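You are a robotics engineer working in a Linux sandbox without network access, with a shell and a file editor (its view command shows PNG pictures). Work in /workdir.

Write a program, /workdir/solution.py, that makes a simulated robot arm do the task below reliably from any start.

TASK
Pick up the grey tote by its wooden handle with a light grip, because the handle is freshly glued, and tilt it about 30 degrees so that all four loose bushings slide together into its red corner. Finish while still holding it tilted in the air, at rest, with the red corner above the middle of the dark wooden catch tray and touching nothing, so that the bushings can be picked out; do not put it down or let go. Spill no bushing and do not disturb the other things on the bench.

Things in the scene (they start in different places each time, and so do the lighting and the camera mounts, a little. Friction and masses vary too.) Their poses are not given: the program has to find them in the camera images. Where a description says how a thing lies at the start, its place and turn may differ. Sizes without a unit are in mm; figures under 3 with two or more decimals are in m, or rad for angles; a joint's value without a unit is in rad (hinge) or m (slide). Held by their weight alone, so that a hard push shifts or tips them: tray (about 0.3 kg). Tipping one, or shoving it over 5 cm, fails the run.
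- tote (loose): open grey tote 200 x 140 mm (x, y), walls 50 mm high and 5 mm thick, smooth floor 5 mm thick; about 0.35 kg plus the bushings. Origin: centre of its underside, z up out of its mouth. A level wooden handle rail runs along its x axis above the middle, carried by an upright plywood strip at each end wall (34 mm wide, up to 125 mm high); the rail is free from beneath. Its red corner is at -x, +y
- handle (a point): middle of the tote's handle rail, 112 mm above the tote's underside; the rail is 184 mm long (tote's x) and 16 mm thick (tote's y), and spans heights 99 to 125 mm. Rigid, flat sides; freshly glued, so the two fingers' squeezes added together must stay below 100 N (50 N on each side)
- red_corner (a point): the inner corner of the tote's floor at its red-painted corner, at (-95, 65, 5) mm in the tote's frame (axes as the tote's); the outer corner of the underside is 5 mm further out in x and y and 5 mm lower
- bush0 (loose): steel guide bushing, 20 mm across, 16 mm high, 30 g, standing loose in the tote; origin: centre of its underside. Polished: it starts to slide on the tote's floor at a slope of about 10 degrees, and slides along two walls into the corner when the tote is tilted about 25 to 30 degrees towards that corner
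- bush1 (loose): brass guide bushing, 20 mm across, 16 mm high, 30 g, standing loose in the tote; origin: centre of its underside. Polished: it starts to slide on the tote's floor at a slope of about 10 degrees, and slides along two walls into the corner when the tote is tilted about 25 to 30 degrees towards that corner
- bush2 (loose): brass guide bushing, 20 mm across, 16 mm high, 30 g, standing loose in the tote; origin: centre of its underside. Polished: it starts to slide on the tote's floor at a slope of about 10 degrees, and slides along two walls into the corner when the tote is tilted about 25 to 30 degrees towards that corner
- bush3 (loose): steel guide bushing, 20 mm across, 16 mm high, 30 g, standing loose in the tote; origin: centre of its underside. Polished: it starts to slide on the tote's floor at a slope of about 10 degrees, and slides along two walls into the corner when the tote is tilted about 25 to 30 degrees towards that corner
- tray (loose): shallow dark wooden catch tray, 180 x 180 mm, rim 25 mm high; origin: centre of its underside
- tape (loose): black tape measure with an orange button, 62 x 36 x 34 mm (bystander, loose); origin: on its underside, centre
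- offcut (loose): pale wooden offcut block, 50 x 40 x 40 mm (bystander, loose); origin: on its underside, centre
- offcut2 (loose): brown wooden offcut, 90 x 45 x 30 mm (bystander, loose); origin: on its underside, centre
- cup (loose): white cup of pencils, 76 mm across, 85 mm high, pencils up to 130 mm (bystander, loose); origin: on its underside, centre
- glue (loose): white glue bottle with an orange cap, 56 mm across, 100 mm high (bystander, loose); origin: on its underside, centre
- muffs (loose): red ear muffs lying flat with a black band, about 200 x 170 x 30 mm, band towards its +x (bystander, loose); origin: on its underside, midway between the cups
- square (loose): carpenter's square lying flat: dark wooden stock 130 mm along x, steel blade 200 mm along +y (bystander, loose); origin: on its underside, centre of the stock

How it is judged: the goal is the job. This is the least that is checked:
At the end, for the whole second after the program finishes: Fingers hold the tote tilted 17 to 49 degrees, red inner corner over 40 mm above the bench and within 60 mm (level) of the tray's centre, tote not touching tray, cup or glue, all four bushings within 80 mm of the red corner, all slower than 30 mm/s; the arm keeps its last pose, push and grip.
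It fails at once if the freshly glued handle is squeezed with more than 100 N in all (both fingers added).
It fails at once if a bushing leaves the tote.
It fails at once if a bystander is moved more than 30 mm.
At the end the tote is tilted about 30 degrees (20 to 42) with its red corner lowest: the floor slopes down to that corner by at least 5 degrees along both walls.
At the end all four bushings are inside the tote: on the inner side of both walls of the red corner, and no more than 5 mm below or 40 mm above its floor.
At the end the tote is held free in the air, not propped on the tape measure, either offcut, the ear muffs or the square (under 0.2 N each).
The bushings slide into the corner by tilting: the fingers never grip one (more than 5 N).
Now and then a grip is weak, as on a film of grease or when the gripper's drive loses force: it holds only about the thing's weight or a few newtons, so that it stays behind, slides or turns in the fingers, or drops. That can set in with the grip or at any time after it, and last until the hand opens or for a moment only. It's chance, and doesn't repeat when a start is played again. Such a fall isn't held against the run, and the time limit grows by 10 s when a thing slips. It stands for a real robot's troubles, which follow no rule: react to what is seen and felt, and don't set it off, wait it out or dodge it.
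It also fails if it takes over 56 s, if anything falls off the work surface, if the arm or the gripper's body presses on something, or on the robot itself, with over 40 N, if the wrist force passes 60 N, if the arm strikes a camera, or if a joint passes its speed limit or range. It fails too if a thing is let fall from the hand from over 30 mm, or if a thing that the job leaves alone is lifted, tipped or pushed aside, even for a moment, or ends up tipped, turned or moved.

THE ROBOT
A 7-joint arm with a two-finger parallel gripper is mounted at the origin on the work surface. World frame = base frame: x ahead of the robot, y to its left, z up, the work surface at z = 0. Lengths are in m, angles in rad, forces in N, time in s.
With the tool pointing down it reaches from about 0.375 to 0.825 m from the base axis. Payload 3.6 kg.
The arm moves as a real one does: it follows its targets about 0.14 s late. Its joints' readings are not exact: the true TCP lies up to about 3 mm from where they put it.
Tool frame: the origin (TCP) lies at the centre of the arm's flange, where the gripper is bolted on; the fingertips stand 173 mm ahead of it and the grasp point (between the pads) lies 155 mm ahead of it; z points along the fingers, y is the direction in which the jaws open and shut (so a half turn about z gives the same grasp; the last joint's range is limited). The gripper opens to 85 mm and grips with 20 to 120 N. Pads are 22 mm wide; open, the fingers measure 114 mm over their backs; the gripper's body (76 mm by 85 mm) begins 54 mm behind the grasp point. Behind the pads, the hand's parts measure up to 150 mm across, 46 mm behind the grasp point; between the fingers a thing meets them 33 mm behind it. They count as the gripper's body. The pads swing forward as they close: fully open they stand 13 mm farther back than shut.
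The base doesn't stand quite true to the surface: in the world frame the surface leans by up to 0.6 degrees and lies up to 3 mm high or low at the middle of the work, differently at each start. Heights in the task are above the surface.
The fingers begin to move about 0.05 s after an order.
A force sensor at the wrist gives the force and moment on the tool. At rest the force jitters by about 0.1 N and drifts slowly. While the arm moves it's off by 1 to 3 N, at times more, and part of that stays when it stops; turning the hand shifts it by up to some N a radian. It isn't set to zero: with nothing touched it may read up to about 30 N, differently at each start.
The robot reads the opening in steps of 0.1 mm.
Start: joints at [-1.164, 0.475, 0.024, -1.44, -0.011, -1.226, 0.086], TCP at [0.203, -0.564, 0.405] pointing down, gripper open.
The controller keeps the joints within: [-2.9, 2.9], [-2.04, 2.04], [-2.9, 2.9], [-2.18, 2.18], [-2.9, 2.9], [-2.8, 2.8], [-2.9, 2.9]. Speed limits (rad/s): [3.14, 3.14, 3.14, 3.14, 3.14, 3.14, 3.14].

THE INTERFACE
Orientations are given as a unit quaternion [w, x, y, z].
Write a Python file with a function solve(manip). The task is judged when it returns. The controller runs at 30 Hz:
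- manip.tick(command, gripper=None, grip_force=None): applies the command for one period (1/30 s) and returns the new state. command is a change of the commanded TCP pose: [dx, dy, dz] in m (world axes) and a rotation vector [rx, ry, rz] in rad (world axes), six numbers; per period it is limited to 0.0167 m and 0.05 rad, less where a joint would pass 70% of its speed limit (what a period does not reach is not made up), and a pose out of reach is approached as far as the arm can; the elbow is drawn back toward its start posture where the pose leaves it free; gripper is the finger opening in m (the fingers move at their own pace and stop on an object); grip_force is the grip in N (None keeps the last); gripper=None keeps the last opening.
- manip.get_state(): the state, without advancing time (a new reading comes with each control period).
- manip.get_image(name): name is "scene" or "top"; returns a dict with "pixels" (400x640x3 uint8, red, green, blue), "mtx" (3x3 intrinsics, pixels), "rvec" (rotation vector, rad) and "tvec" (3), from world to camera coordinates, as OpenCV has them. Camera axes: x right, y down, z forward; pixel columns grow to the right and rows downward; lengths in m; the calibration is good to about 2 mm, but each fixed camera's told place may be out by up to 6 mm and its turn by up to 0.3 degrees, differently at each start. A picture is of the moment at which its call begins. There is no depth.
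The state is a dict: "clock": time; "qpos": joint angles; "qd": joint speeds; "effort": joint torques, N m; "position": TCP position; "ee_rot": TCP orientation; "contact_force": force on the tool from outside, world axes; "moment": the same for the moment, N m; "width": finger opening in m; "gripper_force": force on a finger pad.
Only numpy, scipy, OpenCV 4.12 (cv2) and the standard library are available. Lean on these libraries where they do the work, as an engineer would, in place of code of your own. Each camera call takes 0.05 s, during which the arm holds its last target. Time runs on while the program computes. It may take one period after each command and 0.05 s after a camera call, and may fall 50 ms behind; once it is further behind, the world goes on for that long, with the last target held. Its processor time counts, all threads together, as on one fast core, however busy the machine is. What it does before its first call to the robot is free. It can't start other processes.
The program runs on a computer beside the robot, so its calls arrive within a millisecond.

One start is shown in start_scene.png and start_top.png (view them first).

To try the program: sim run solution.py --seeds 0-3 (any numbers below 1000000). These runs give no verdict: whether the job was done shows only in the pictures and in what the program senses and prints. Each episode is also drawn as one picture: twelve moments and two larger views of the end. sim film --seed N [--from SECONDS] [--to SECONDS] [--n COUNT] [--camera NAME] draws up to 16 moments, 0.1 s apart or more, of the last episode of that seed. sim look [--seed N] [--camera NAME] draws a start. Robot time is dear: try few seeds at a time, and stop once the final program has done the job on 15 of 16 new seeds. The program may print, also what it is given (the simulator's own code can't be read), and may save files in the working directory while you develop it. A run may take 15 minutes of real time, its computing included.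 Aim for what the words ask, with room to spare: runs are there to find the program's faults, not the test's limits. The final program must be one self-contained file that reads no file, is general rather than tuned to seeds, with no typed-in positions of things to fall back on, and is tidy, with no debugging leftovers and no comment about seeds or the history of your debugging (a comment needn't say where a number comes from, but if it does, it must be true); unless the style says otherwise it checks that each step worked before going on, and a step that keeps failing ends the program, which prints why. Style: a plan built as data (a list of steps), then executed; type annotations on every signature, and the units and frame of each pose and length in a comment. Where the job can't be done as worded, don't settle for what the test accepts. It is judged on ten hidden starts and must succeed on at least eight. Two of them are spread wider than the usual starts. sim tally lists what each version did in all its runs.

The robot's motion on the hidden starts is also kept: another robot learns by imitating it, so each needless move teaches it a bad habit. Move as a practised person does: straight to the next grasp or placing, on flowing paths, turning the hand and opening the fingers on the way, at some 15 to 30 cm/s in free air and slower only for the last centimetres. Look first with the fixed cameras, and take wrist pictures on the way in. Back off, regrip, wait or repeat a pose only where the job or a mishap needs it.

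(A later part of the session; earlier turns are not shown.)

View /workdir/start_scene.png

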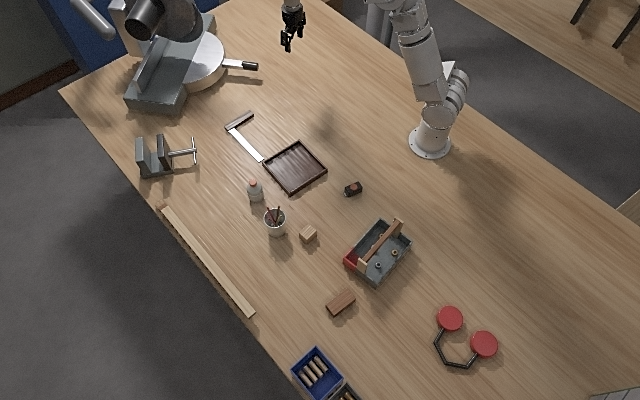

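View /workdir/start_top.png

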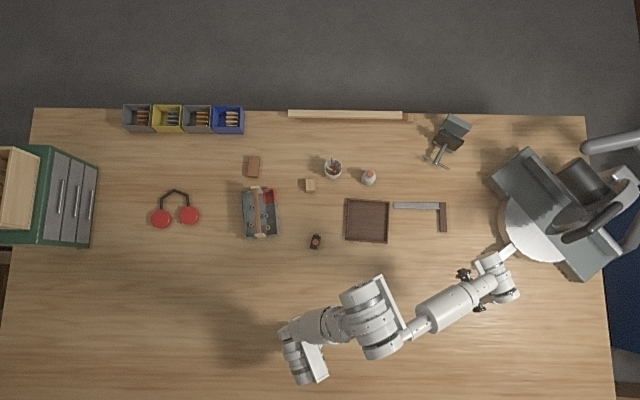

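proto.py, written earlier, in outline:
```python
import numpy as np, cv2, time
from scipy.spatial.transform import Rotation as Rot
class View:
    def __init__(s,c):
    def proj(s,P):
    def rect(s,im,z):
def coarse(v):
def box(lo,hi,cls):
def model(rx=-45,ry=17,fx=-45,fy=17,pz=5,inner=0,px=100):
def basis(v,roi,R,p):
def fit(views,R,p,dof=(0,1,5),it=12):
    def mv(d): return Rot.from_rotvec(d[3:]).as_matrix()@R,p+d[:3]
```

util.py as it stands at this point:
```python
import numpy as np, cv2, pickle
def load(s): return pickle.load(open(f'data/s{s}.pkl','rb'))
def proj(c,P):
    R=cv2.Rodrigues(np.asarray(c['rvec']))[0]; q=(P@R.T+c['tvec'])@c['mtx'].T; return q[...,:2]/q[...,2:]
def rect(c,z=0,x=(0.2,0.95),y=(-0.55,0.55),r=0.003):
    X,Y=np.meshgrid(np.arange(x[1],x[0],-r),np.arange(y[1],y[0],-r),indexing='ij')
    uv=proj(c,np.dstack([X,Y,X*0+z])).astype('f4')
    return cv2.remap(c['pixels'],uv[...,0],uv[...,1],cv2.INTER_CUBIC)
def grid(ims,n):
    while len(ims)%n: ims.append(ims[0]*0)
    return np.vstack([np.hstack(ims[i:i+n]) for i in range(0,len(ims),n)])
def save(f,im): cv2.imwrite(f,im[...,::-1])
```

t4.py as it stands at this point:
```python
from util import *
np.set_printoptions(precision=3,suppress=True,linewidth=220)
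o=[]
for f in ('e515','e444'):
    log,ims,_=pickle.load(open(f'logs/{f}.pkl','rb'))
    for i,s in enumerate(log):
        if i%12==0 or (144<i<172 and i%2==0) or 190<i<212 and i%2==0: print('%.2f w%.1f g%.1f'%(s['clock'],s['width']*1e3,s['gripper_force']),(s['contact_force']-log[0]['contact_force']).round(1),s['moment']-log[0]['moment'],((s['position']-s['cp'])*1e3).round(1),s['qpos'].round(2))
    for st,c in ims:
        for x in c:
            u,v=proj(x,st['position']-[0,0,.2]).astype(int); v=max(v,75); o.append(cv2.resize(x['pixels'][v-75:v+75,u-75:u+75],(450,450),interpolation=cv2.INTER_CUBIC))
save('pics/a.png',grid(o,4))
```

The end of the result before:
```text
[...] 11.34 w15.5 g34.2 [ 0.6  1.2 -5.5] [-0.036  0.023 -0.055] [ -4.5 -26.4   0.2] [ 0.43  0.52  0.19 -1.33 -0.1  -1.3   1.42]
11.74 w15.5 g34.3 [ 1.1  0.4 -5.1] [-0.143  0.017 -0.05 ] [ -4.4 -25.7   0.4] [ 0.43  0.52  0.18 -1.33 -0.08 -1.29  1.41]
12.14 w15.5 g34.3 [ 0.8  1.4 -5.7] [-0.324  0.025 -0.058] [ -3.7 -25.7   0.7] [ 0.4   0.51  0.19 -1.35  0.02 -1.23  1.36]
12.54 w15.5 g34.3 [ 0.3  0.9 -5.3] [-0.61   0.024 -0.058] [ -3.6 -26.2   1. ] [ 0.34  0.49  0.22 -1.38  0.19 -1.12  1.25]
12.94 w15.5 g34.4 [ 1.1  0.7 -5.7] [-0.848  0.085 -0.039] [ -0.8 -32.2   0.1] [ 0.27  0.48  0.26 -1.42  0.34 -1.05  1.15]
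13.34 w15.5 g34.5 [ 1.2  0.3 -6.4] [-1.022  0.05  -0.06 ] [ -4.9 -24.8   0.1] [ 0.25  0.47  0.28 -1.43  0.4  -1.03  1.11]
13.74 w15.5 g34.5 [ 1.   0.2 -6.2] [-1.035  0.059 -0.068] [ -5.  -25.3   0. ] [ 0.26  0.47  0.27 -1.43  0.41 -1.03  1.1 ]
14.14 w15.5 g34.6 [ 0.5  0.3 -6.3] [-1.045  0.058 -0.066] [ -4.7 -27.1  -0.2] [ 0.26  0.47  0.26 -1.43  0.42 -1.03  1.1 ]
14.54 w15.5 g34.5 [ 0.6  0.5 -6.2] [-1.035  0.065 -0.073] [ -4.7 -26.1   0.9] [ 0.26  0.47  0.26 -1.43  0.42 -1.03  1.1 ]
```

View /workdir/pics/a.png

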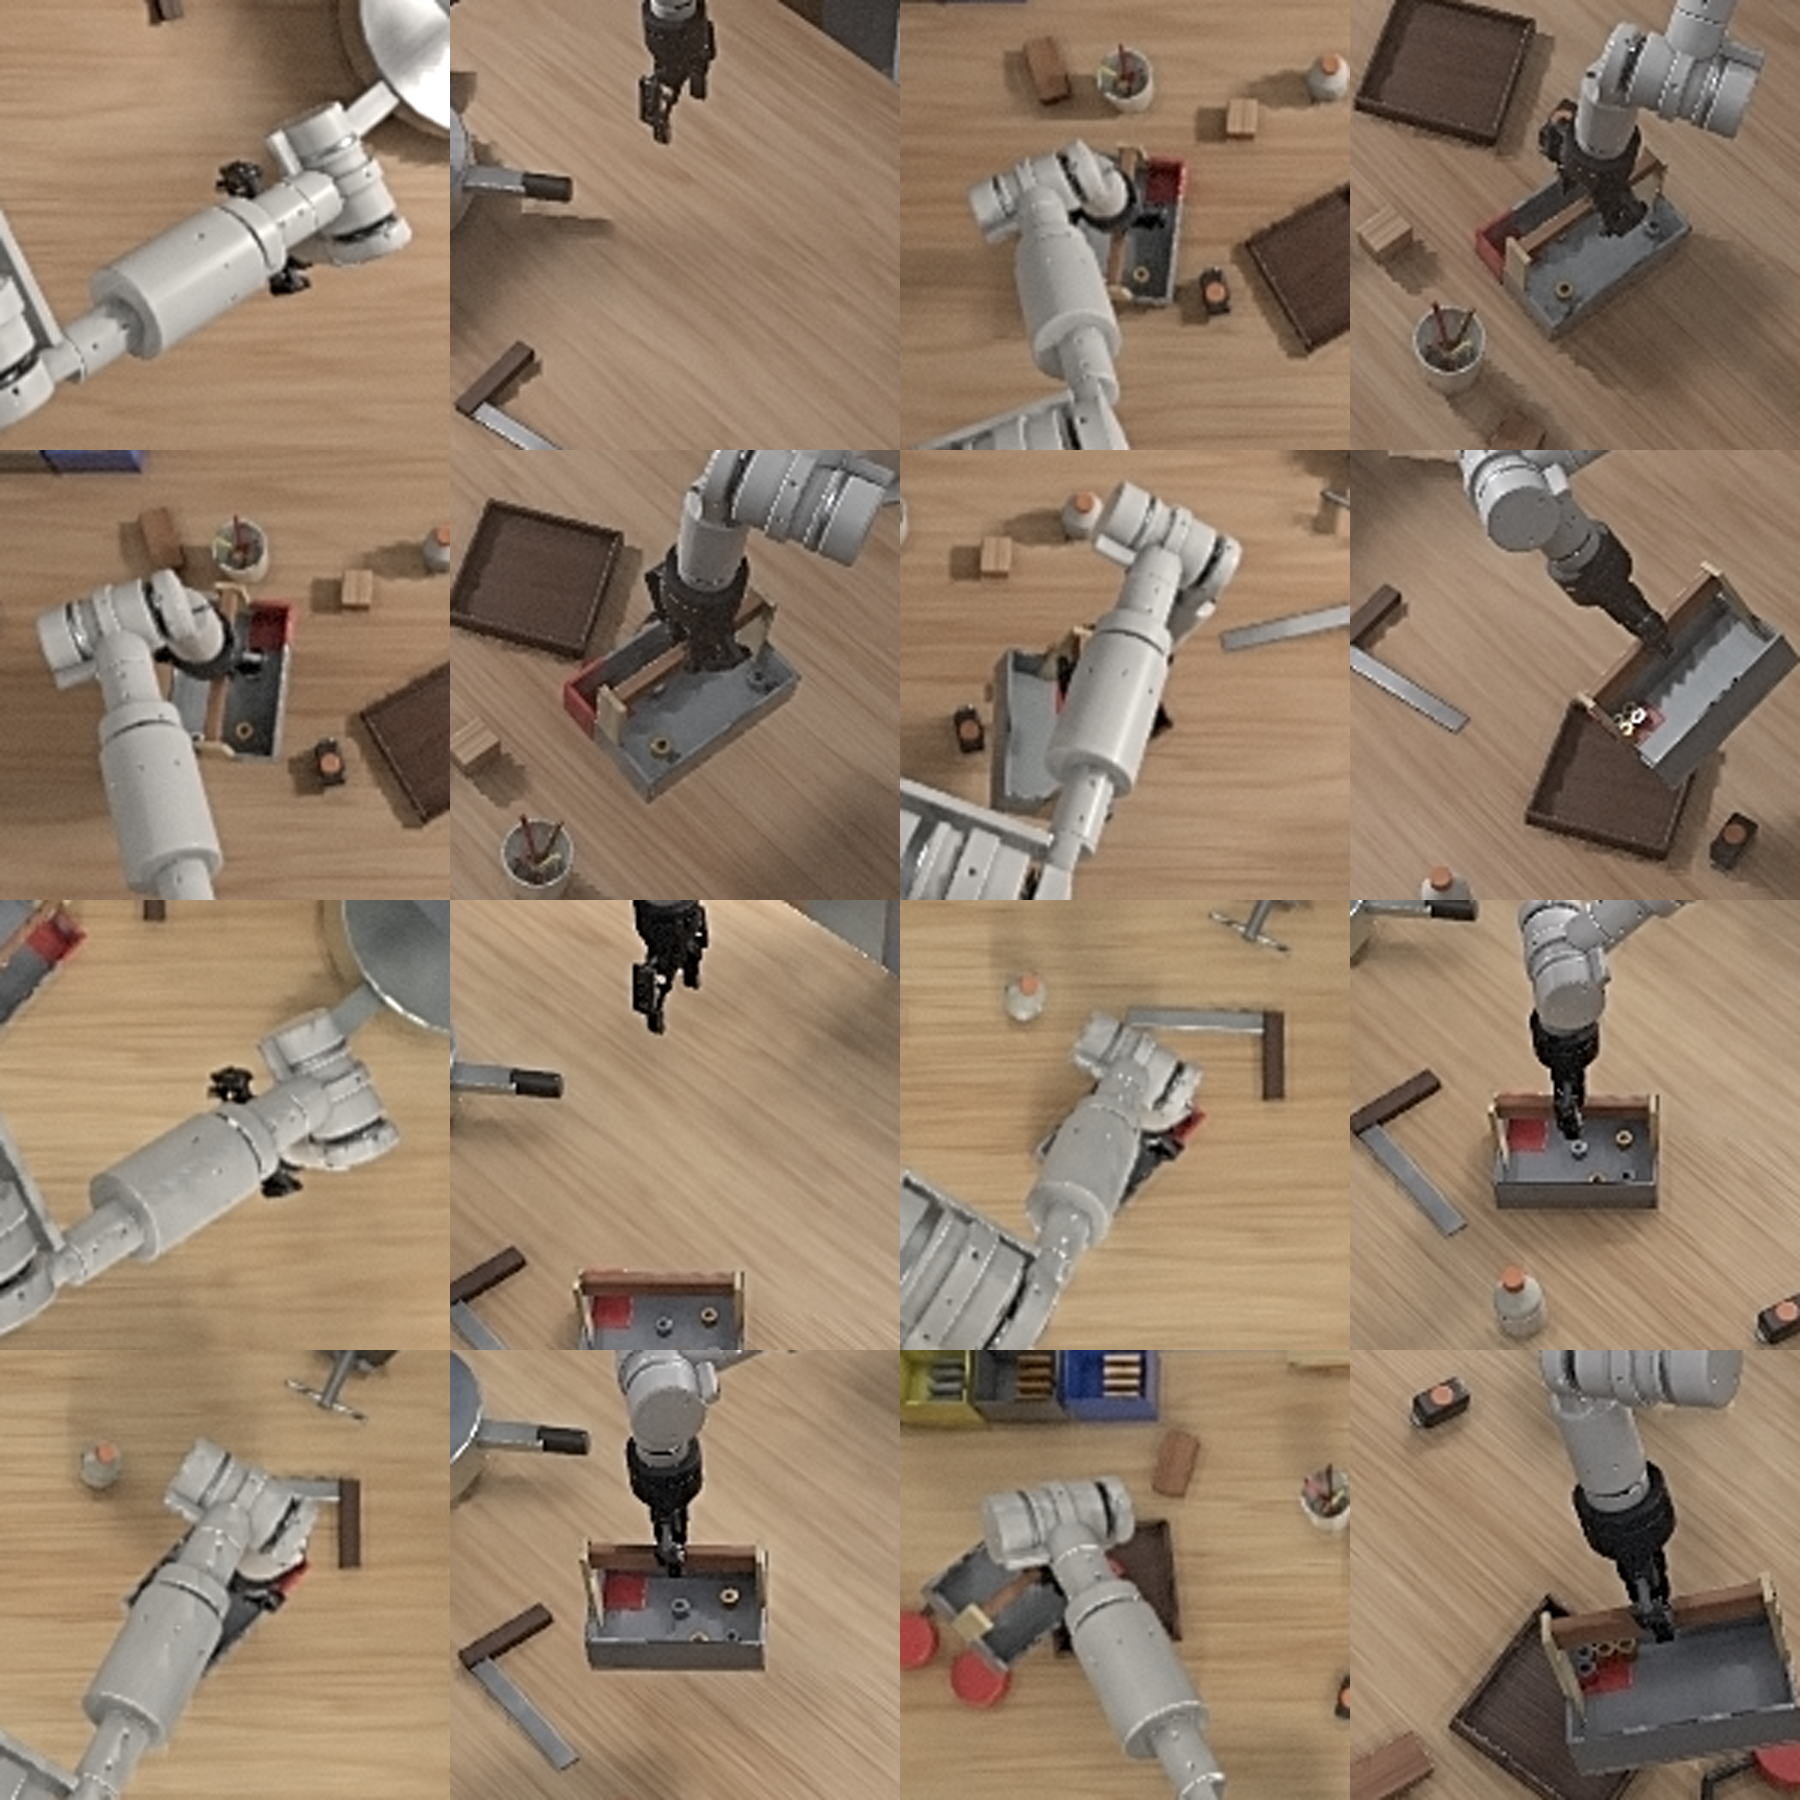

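```bash
cd /workdir; cat > t5.py <<'E'
import proto
from proto import *; from util import *
from scipy.optimize import least_squares
np.set_printoptions(precision=3,suppress=True,linewidth=200)
L=[s for f in ('e515','e444') for s in pickle.load(open(f'logs/{f}.pkl','rb'))[0][::4]]
Q=np.array([s['qpos'] for s in L]);P=np.array([s['position'] for s in L]);E=Rot.from_quat([s['ee_rot'] for s in L],scalar_first=True)
ax=np.array([[0,0,1],[0,1,0],[0,0,1],[0,-1,0],[0,0,1],[0,-1,0],[0,0,1.]])
R=Rot.identity(len(Q));Rs=[]
for i in range(7): R=R*Rot.from_rotvec(Q[:,i:i+1]*ax[i]); Rs.append(R.as_matrix())
d=(R.inv()*E); print(d.mean().as_rotvec(),(d*d.mean().inv()).magnitude().max())
cols=[(0,2),(0,0),(0,1),(2,2),(2,0),(2,1),(4,2),(4,0),(4,1),(5,2)]
A=np.stack([Rs[i][:,:,j].ravel() for i,j in cols],1); x=np.linalg.lstsq(A,P.ravel(),rcond=None)[0]; print(dict(zip(cols,x.round(4).tolist())),abs(A@x-P.ravel()).max())
fits=pickle.load(open('fits.pkl','rb')); ims=[];im2=[]; proto.SIG=2
for s in range(24):
    V=[View(load(s)[n]) for n in ('top','scene')]; R,p=fits[s][0]; V[1].t=V[1].t+V[1].R@(fits[s][1][1]-p)
    g=[]
    for v in V:
        h=v.rect(v.hue,.055)[...,0]; b=np.median(h[20:-30]); g.append(cv2.blur(np.clip((.85*b-h)/(.4*b),0,1).astype('f4'),(1,1)))
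    g=np.minimum(*g); l=(np.dstack([GX,GY,GX*0])-p)@R; g[(abs(l[...,0])<.11)&(abs(l[...,1])<.08)]=0
    g=cv2.blur(g,(9,9)); im=V[0].rect(V[0].px,.055); im[g>.2,2]=255; im=cv2.resize(im[::-1,::-1],None,fx=1.6,fy=1.6)
    n,lab,st,ce=cv2.connectedComponentsWithStats((g>.1).astype('u1'))
    for i in range(1,n):
        if st[i,4]<600: cv2.putText(im,'%.2f'%g[lab==i].max(),(int((g.shape[1]-ce[i,0])*1.6),int((g.shape[0]-ce[i,1])*1.6)),0,.45,(255,255,0),1)
    ims.append(im)
    if s<18:
      for v,(R,_) in zip(V,fits[s]):
        X,Y=np.mgrid[-.086:.087:.002,-.056:.057:.002]; C=np.dstack([X,Y,X*0+.021]); a=np.arange(8)*np.pi/4
        f=lambda o: cv2.remap(np.log(v.Y+15),v.proj((C+o)@R.T+p).astype('f4'),None,cv2.INTER_LINEAR)
        sc=np.sort([f([.0075*np.cos(t),.0075*np.sin(t),0]) for t in a],0)[1]-f(0)
        im=cv2.resize(cv2.remap(v.px,v.proj(C@R.T+p).astype('f4'),None,cv2.INTER_CUBIC),None,fx=3.5,fy=3.5)
        for i,j in zip(*np.nonzero((sc==cv2.dilate(sc,np.ones((7,7))))&(sc>.12))): cv2.putText(im,'%d'%(sc[i,j]*100),(int(j*3.5)+8,int(i*3.5)),0,.45,(255,255,0),1)
        im2.append(im)
save('pics/a.png',grid(ims,5)); save('pics/b.png',grid(im2,9))
E
python3 t5.py
```

View /workdir/pics/a.png

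View /workdir/pics/b.png

```text
[ 0.    -0.     3.141] 7.459621157621881e-16
{(0, 2): 0.2478, (0, 0): -0.0, (0, 1): 0.0709, (2, 2): 0.4887, (2, 0): -0.0, (2, 1): -0.0607, (4, 2): 0.396, (4, 0): 0.0, (4, 1): -0.0558, (5, 2): 0.1431} 7.049916206369744e-15
```

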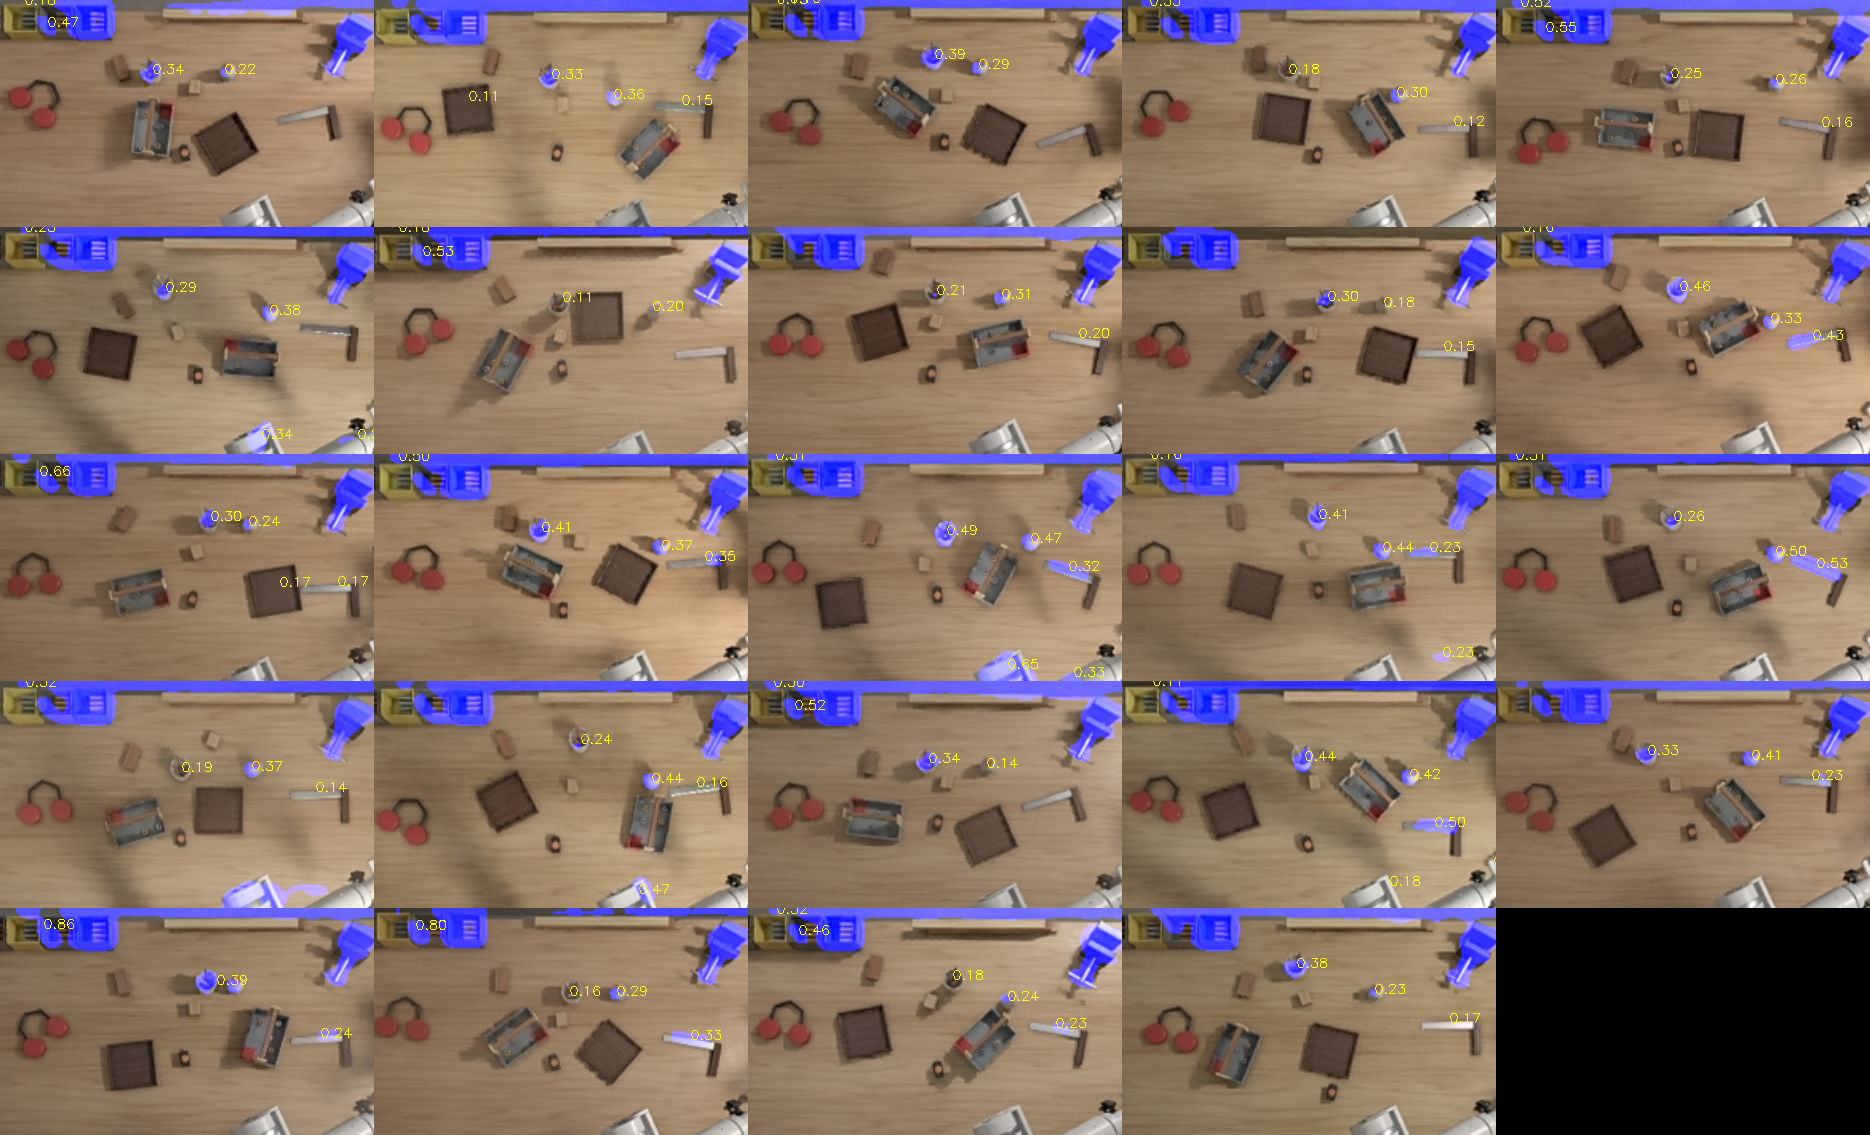

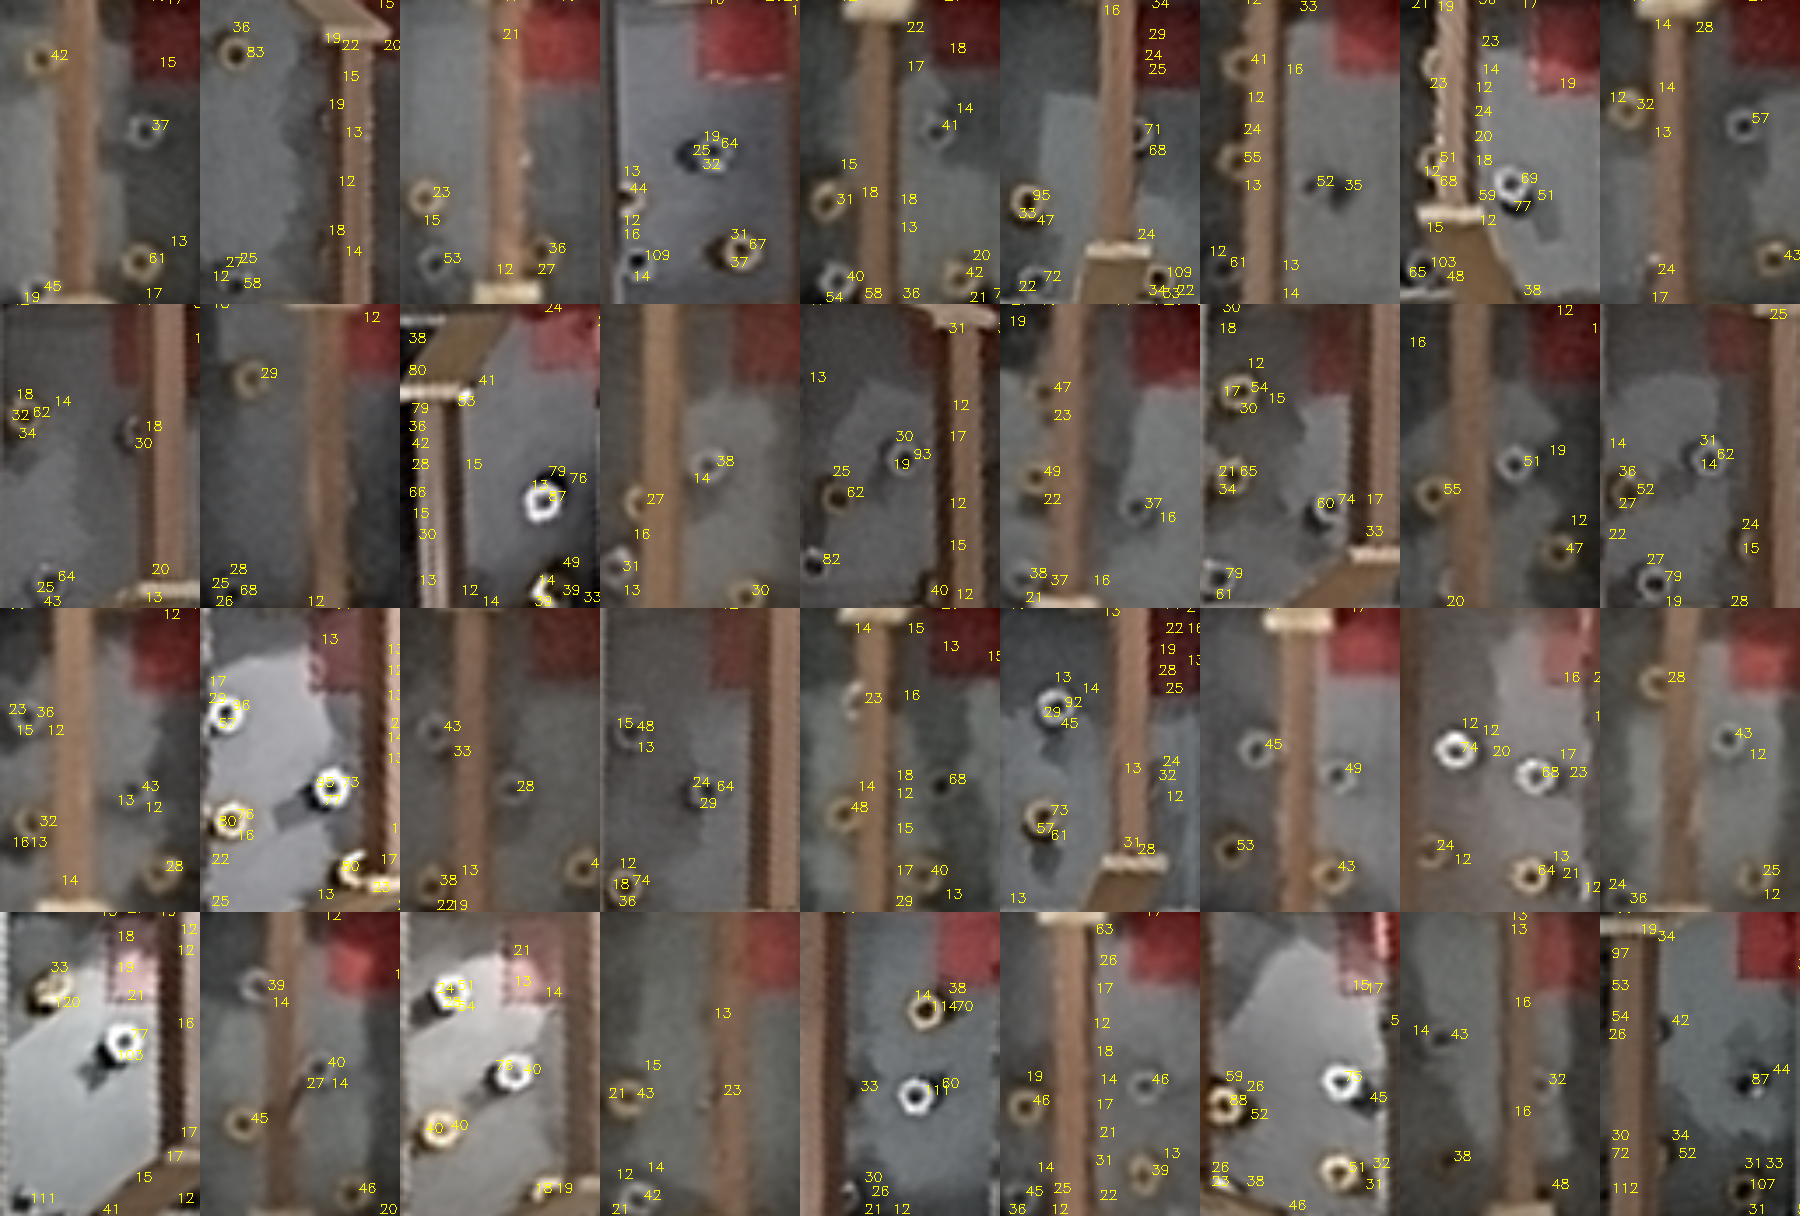

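```bash
cd /workdir; cat > t6.py <<'E'
import proto
from proto import *; from util import *
np.set_printoptions(precision=3,suppress=True,linewidth=200)
fits=pickle.load(open('fits.pkl','rb')); ims=[]; proto.SIG=2
c=.004; GX,GY=proto.GX,proto.GY=np.meshgrid(np.arange(.15,1.0,c),np.arange(-.7,.7,c),indexing='ij')
def top2(sc):
    sc=sc.copy(); o=[]
    for _ in range(2):
        i=np.unravel_index(sc.argmax(),sc.shape); o.append((sc[i],GX[i],GY[i])); sc[np.hypot(GX-GX[i],GY-GY[i])<.06]=-9
    return np.array(o)
for s in range(24):
    V=[View(load(s)[n]) for n in ('top','scene')]; R,p=fits[s][0]; V[1].t=V[1].t+V[1].R@(fits[s][1][1]-p)
    l=(np.dstack([GX,GY,GX*0])-p)@R; free=~((abs(l[...,0])<.12)&(abs(l[...,1])<.09))
    cs=[];gs=[]
    for v in V:
        B=v.rect(np.log(v.px[...,2].astype('f4')+8),.085); sh=lambda r,a: cv2.warpAffine(B,np.float32([[1,0,r/c*np.cos(a)],[0,1,r/c*np.sin(a)]]),B.shape[::-1],borderMode=cv2.BORDER_REPLICATE)
        cs.append(cv2.dilate(np.mean([np.clip((sh(.036,a)-sh(.045,a))/.25,-1,1) for a in np.arange(16)*np.pi/8],0),None))
        r=v.rect(v.C[...,1].copy(),.097); r=cv2.GaussianBlur(r,(0,0),1)
        ring=cv2.circle(np.zeros((13,13),'u1'),(6,6),6,1)
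        gs.append(cv2.dilate(r-cv2.dilate(r,ring),None))
    cu=top2(np.minimum(*cs)*free); gl=top2(np.minimum(*gs)*free*(np.hypot(GX-cu[0,1],GY-cu[0,2])>.06)); print(s,cu.ravel(),gl.ravel())
    im=V[0].rect(V[0].px,.09)
    for q,col in ((cu[0],(0,0,255)),(gl[0],(0,255,0))): cv2.circle(im,(round((q[2]+.7)/c),round((q[1]-.15)/c)),13,col)
    ims.append(im[::-1,::-1])
save('pics/a.png',grid(ims,5))
E
python3 t6.py
```

View /workdir/pics/a.png

```text
0 [0.459 0.922 0.396 0.397 0.906 0.536] [15.401  0.734 -0.156  0.902  0.902 -0.424]
1 [0.404 0.906 0.412 0.36  0.51  0.456] [23.134  0.642 -0.216  2.691  0.71   0.056]
2 [ 0.479  0.922  0.396  0.407  0.786 -0.52 ] [14.525  0.754 -0.18   5.352  0.778  0.016]
3 [ 0.438  0.782 -0.516  0.42   0.594 -0.328] [17.706  0.646 -0.348  2.627  0.734  0.084]
4 [ 0.49   0.93   0.368  0.373  0.746 -0.568] [14.853  0.694 -0.364  1.258  0.734  0.052]
5 [ 0.44   0.93   0.4    0.435  0.878 -0.624] [24.894  0.682 -0.324  0.931  0.902  0.332]
6 [0.472 0.598 0.004 0.404 0.914 0.396] [17.098  0.686 -0.36   0.251  0.802 -0.7  ]
7 [ 0.398  0.754 -0.568  0.386  0.914  0.4  ] [14.506  0.742 -0.264  1.343  0.754 -0.004]
8 [ 0.421  0.882  0.388  0.371  0.946 -0.236] [14.735  0.714 -0.292  0.476  0.922 -0.696]
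9 [0.531 0.762 0.016 0.472 0.618 0.24 ] [15.605  0.654 -0.34   0.385  0.534 -0.644]
10 [ 0.458  0.746 -0.084  0.367  0.898  0.548] [16.764  0.742 -0.244  0.473  0.15   0.68 ]
11 [0.469 0.922 0.368 0.388 0.65  0.048] [12.813  0.658 -0.384  0.708  0.826 -0.692]
12 [ 0.689  0.694 -0.044  0.389  0.858 -0.66 ] [19.233  0.674 -0.376  0.558  0.898  0.468]
13 [ 0.382  0.766 -0.572  0.349  0.654 -0.292] [15.307  0.642 -0.288  0.297  0.906 -0.056]
14 [0.501 0.754 0.04  0.45  0.93  0.376] [18.954  0.63  -0.356  0.769  0.898  0.34 ]
15 [0.694 0.662 0.02  0.45  0.926 0.372] [21.769  0.674 -0.256  0.717  0.894 -0.7  ]
16 [ 0.523  0.77  -0.076  0.503  0.922  0.38 ] [21.213  0.63  -0.352  0.46   0.898  0.328]
17 [0.573 0.694 0.028 0.439 0.886 0.404] [19.003  0.686 -0.208  0.635  0.83  -0.7  ]
18 [0.738 0.706 0.02  0.505 0.926 0.392] [18.715  0.642 -0.392  1.47   0.906  0.34 ]
19 [0.552 0.722 0.132 0.439 0.894 0.4  ] [12.617  0.714 -0.272  1.203  0.902 -0.696]
20 [ 0.622  0.714 -0.08   0.442  0.926  0.384] [18.888  0.714 -0.188  1.667  0.906 -0.692]
21 [ 0.461  0.77  -0.504  0.459  0.922  0.4  ] [17.287  0.686 -0.224  0.985  0.902  0.344]
22 [ 0.434  0.89   0.364  0.345  0.894 -0.7  ] [19.66   0.658 -0.288  1.857  0.714 -0.064]
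23 [ 0.446  0.914  0.388  0.404  0.762 -0.516] [21.173  0.686 -0.26   1.401  0.774  0.052]
```

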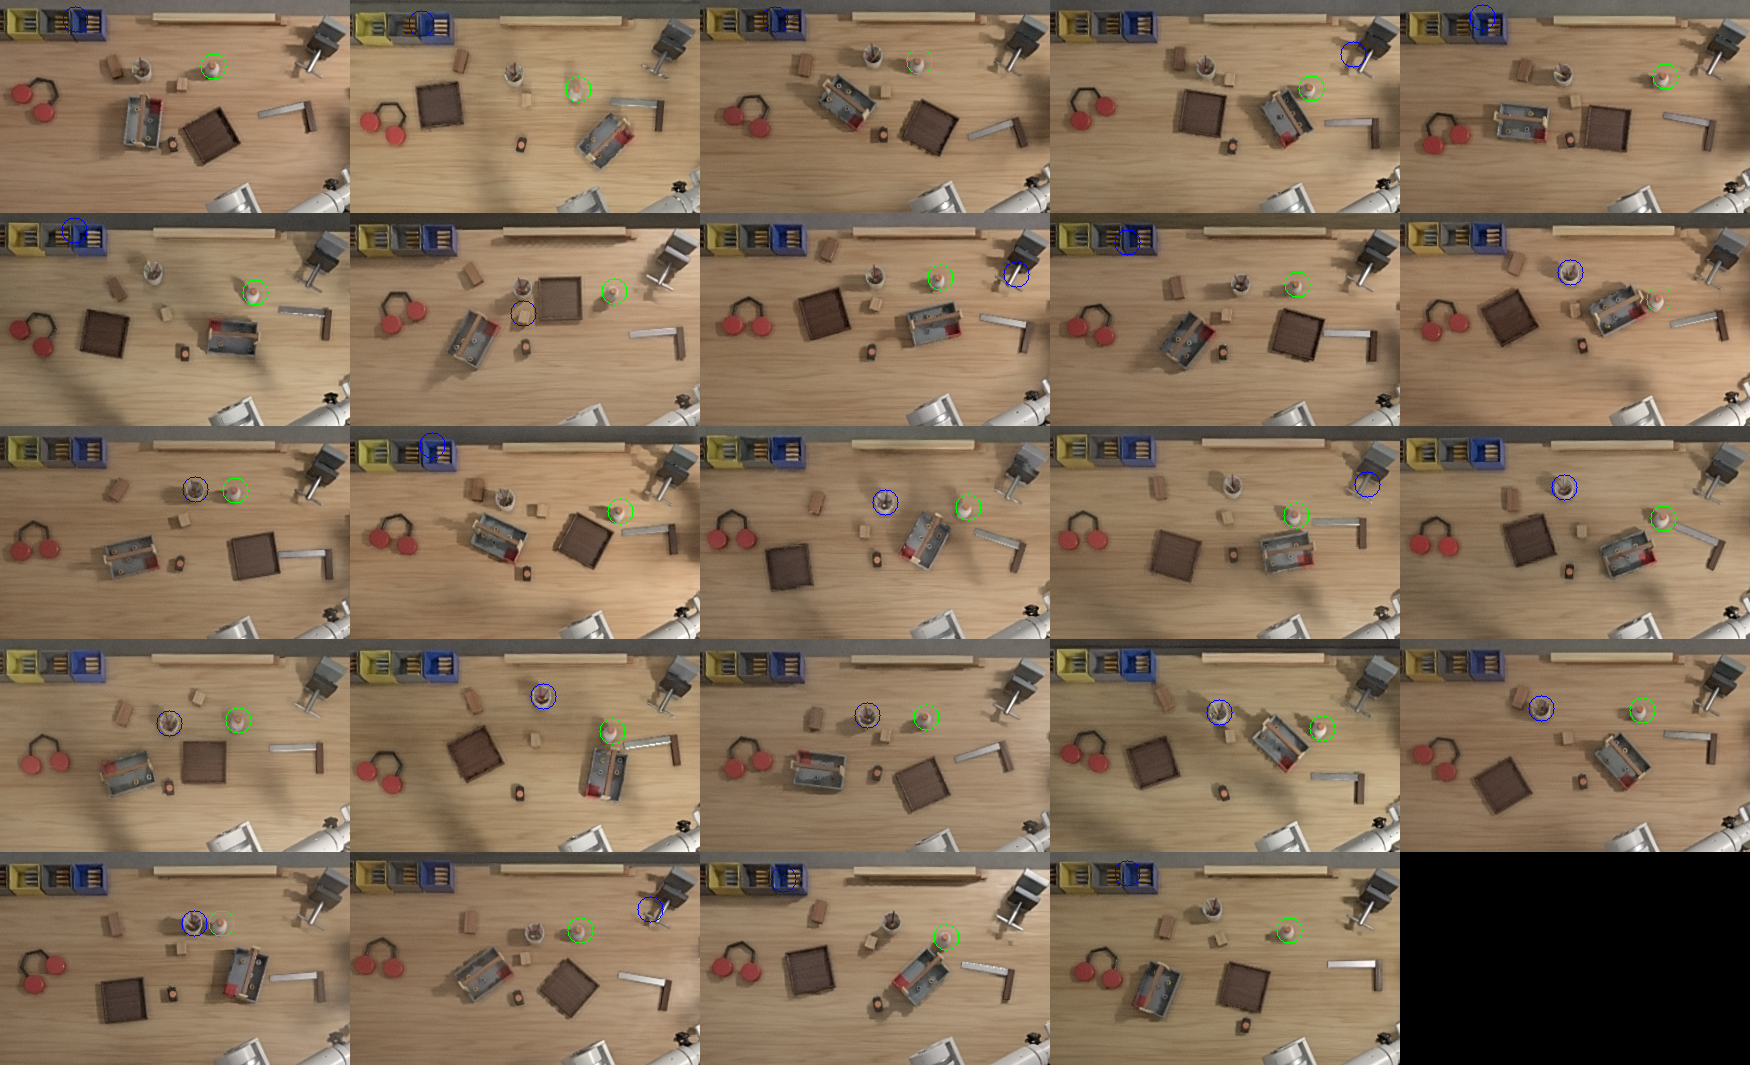

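```bash
cd /workdir; python3 - <<'E'
s=open('t6.py').read()
s=s.replace("B=v.rect(np.log(v.px[...,2].astype('f4')+8),.085);","B=v.rect(v.hue[...,0].copy(),.075); B=np.clip(B/np.median(B),.4,1.05);")
s=s.replace("cs.append(cv2.dilate(np.mean([np.clip((sh(.036,a)-sh(.045,a))/.25,-1,1) for a in np.arange(16)*np.pi/8],0),None))","cs.append(np.mean([np.clip((sh(.056,a)-sh(.031,a))/.2,-1,1) for a in np.arange(16)*np.pi/8],0))")
s=s.replace("cu=top2(np.minimum(*cs)*free); gl=top2(np.minimum(*gs)*free*(np.hypot(GX-cu[0,1],GY-cu[0,2])>.06))","gl=top2(np.minimum(*gs)*free); cu=top2(np.mean(cs,0)*free*(np.hypot(GX-gl[0,1],GY-gl[0,2])>.06))")
open('t6.py','w').write(s)
E
python3 t6.py
```

View /workdir/pics/a.png

```text
0 [0.983 0.726 0.136 0.615 0.894 0.396] [15.401  0.734 -0.156  0.902  0.902 -0.424]
1 [0.987 0.706 0.036 0.584 0.878 0.404] [23.134  0.642 -0.216  2.691  0.71   0.056]
2 [1.    0.782 0.008 0.664 0.89  0.392] [14.525  0.754 -0.18   5.352  0.778  0.016]
3 [0.951 0.734 0.076 0.67  0.882 0.392] [17.706  0.646 -0.348  2.627  0.734  0.084]
4 [0.986 0.706 0.048 0.594 0.886 0.392] [14.853  0.694 -0.364  1.258  0.734  0.052]
5 [0.968 0.766 0.088 0.648 0.878 0.384] [24.894  0.682 -0.324  0.931  0.902  0.332]
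6 [0.952 0.706 0.012 0.667 0.882 0.388] [17.098  0.686 -0.36   0.251  0.802 -0.7  ]
7 [ 0.942  0.754 -0.004  0.596  0.886  0.396] [14.506  0.742 -0.264  1.343  0.754 -0.004]
8 [ 0.996  0.722 -0.064  0.623  0.886  0.396] [14.735  0.714 -0.292  0.476  0.922 -0.696]
9 [1.    0.762 0.02  0.614 0.89  0.388] [15.605  0.654 -0.34   0.652  0.742  0.008]
10 [ 0.993  0.75  -0.076  0.62   0.886  0.392] [16.764  0.742 -0.244  1.735  0.742 -0.072]
11 [0.972 0.714 0.084 0.625 0.874 0.392] [12.813  0.658 -0.384  0.708  0.826 -0.692]
12 [ 1.     0.702 -0.04   0.641  0.882  0.392] [19.233  0.674 -0.376  0.558  0.898  0.468]
13 [ 0.988  0.762 -0.032  0.656  0.89   0.392] [15.307  0.642 -0.288  0.297  0.906 -0.056]
14 [0.972 0.758 0.048 0.629 0.882 0.404] [18.954  0.63  -0.356  2.09   0.73   0.044]
15 [0.963 0.662 0.024 0.624 0.878 0.392] [21.769  0.674 -0.256  0.717  0.894 -0.7  ]
16 [ 0.946  0.766 -0.072  0.617  0.882  0.388] [21.213  0.63  -0.352  4.651  0.77  -0.068]
17 [0.995 0.69  0.04  0.672 0.874 0.396] [19.003  0.686 -0.208  3.354  0.686  0.044]
18 [0.998 0.714 0.024 0.581 0.886 0.4  ] [18.715  0.642 -0.392  1.47   0.906  0.34 ]
19 [0.997 0.722 0.14  0.67  0.886 0.396] [12.617  0.714 -0.272  1.203  0.902 -0.696]
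20 [ 0.975  0.718 -0.076  0.613  0.886  0.388] [18.888  0.714 -0.188  1.667  0.906 -0.692]
21 [ 0.969  0.682 -0.04   0.662  0.894  0.396] [17.287  0.686 -0.224  0.985  0.902  0.344]
22 [ 0.906  0.726 -0.072  0.623  0.882  0.384] [19.66   0.658 -0.288  1.857  0.714 -0.064]
23 [0.998 0.778 0.056 0.576 0.886 0.392] [21.173  0.686 -0.26   1.401  0.774  0.052]
```

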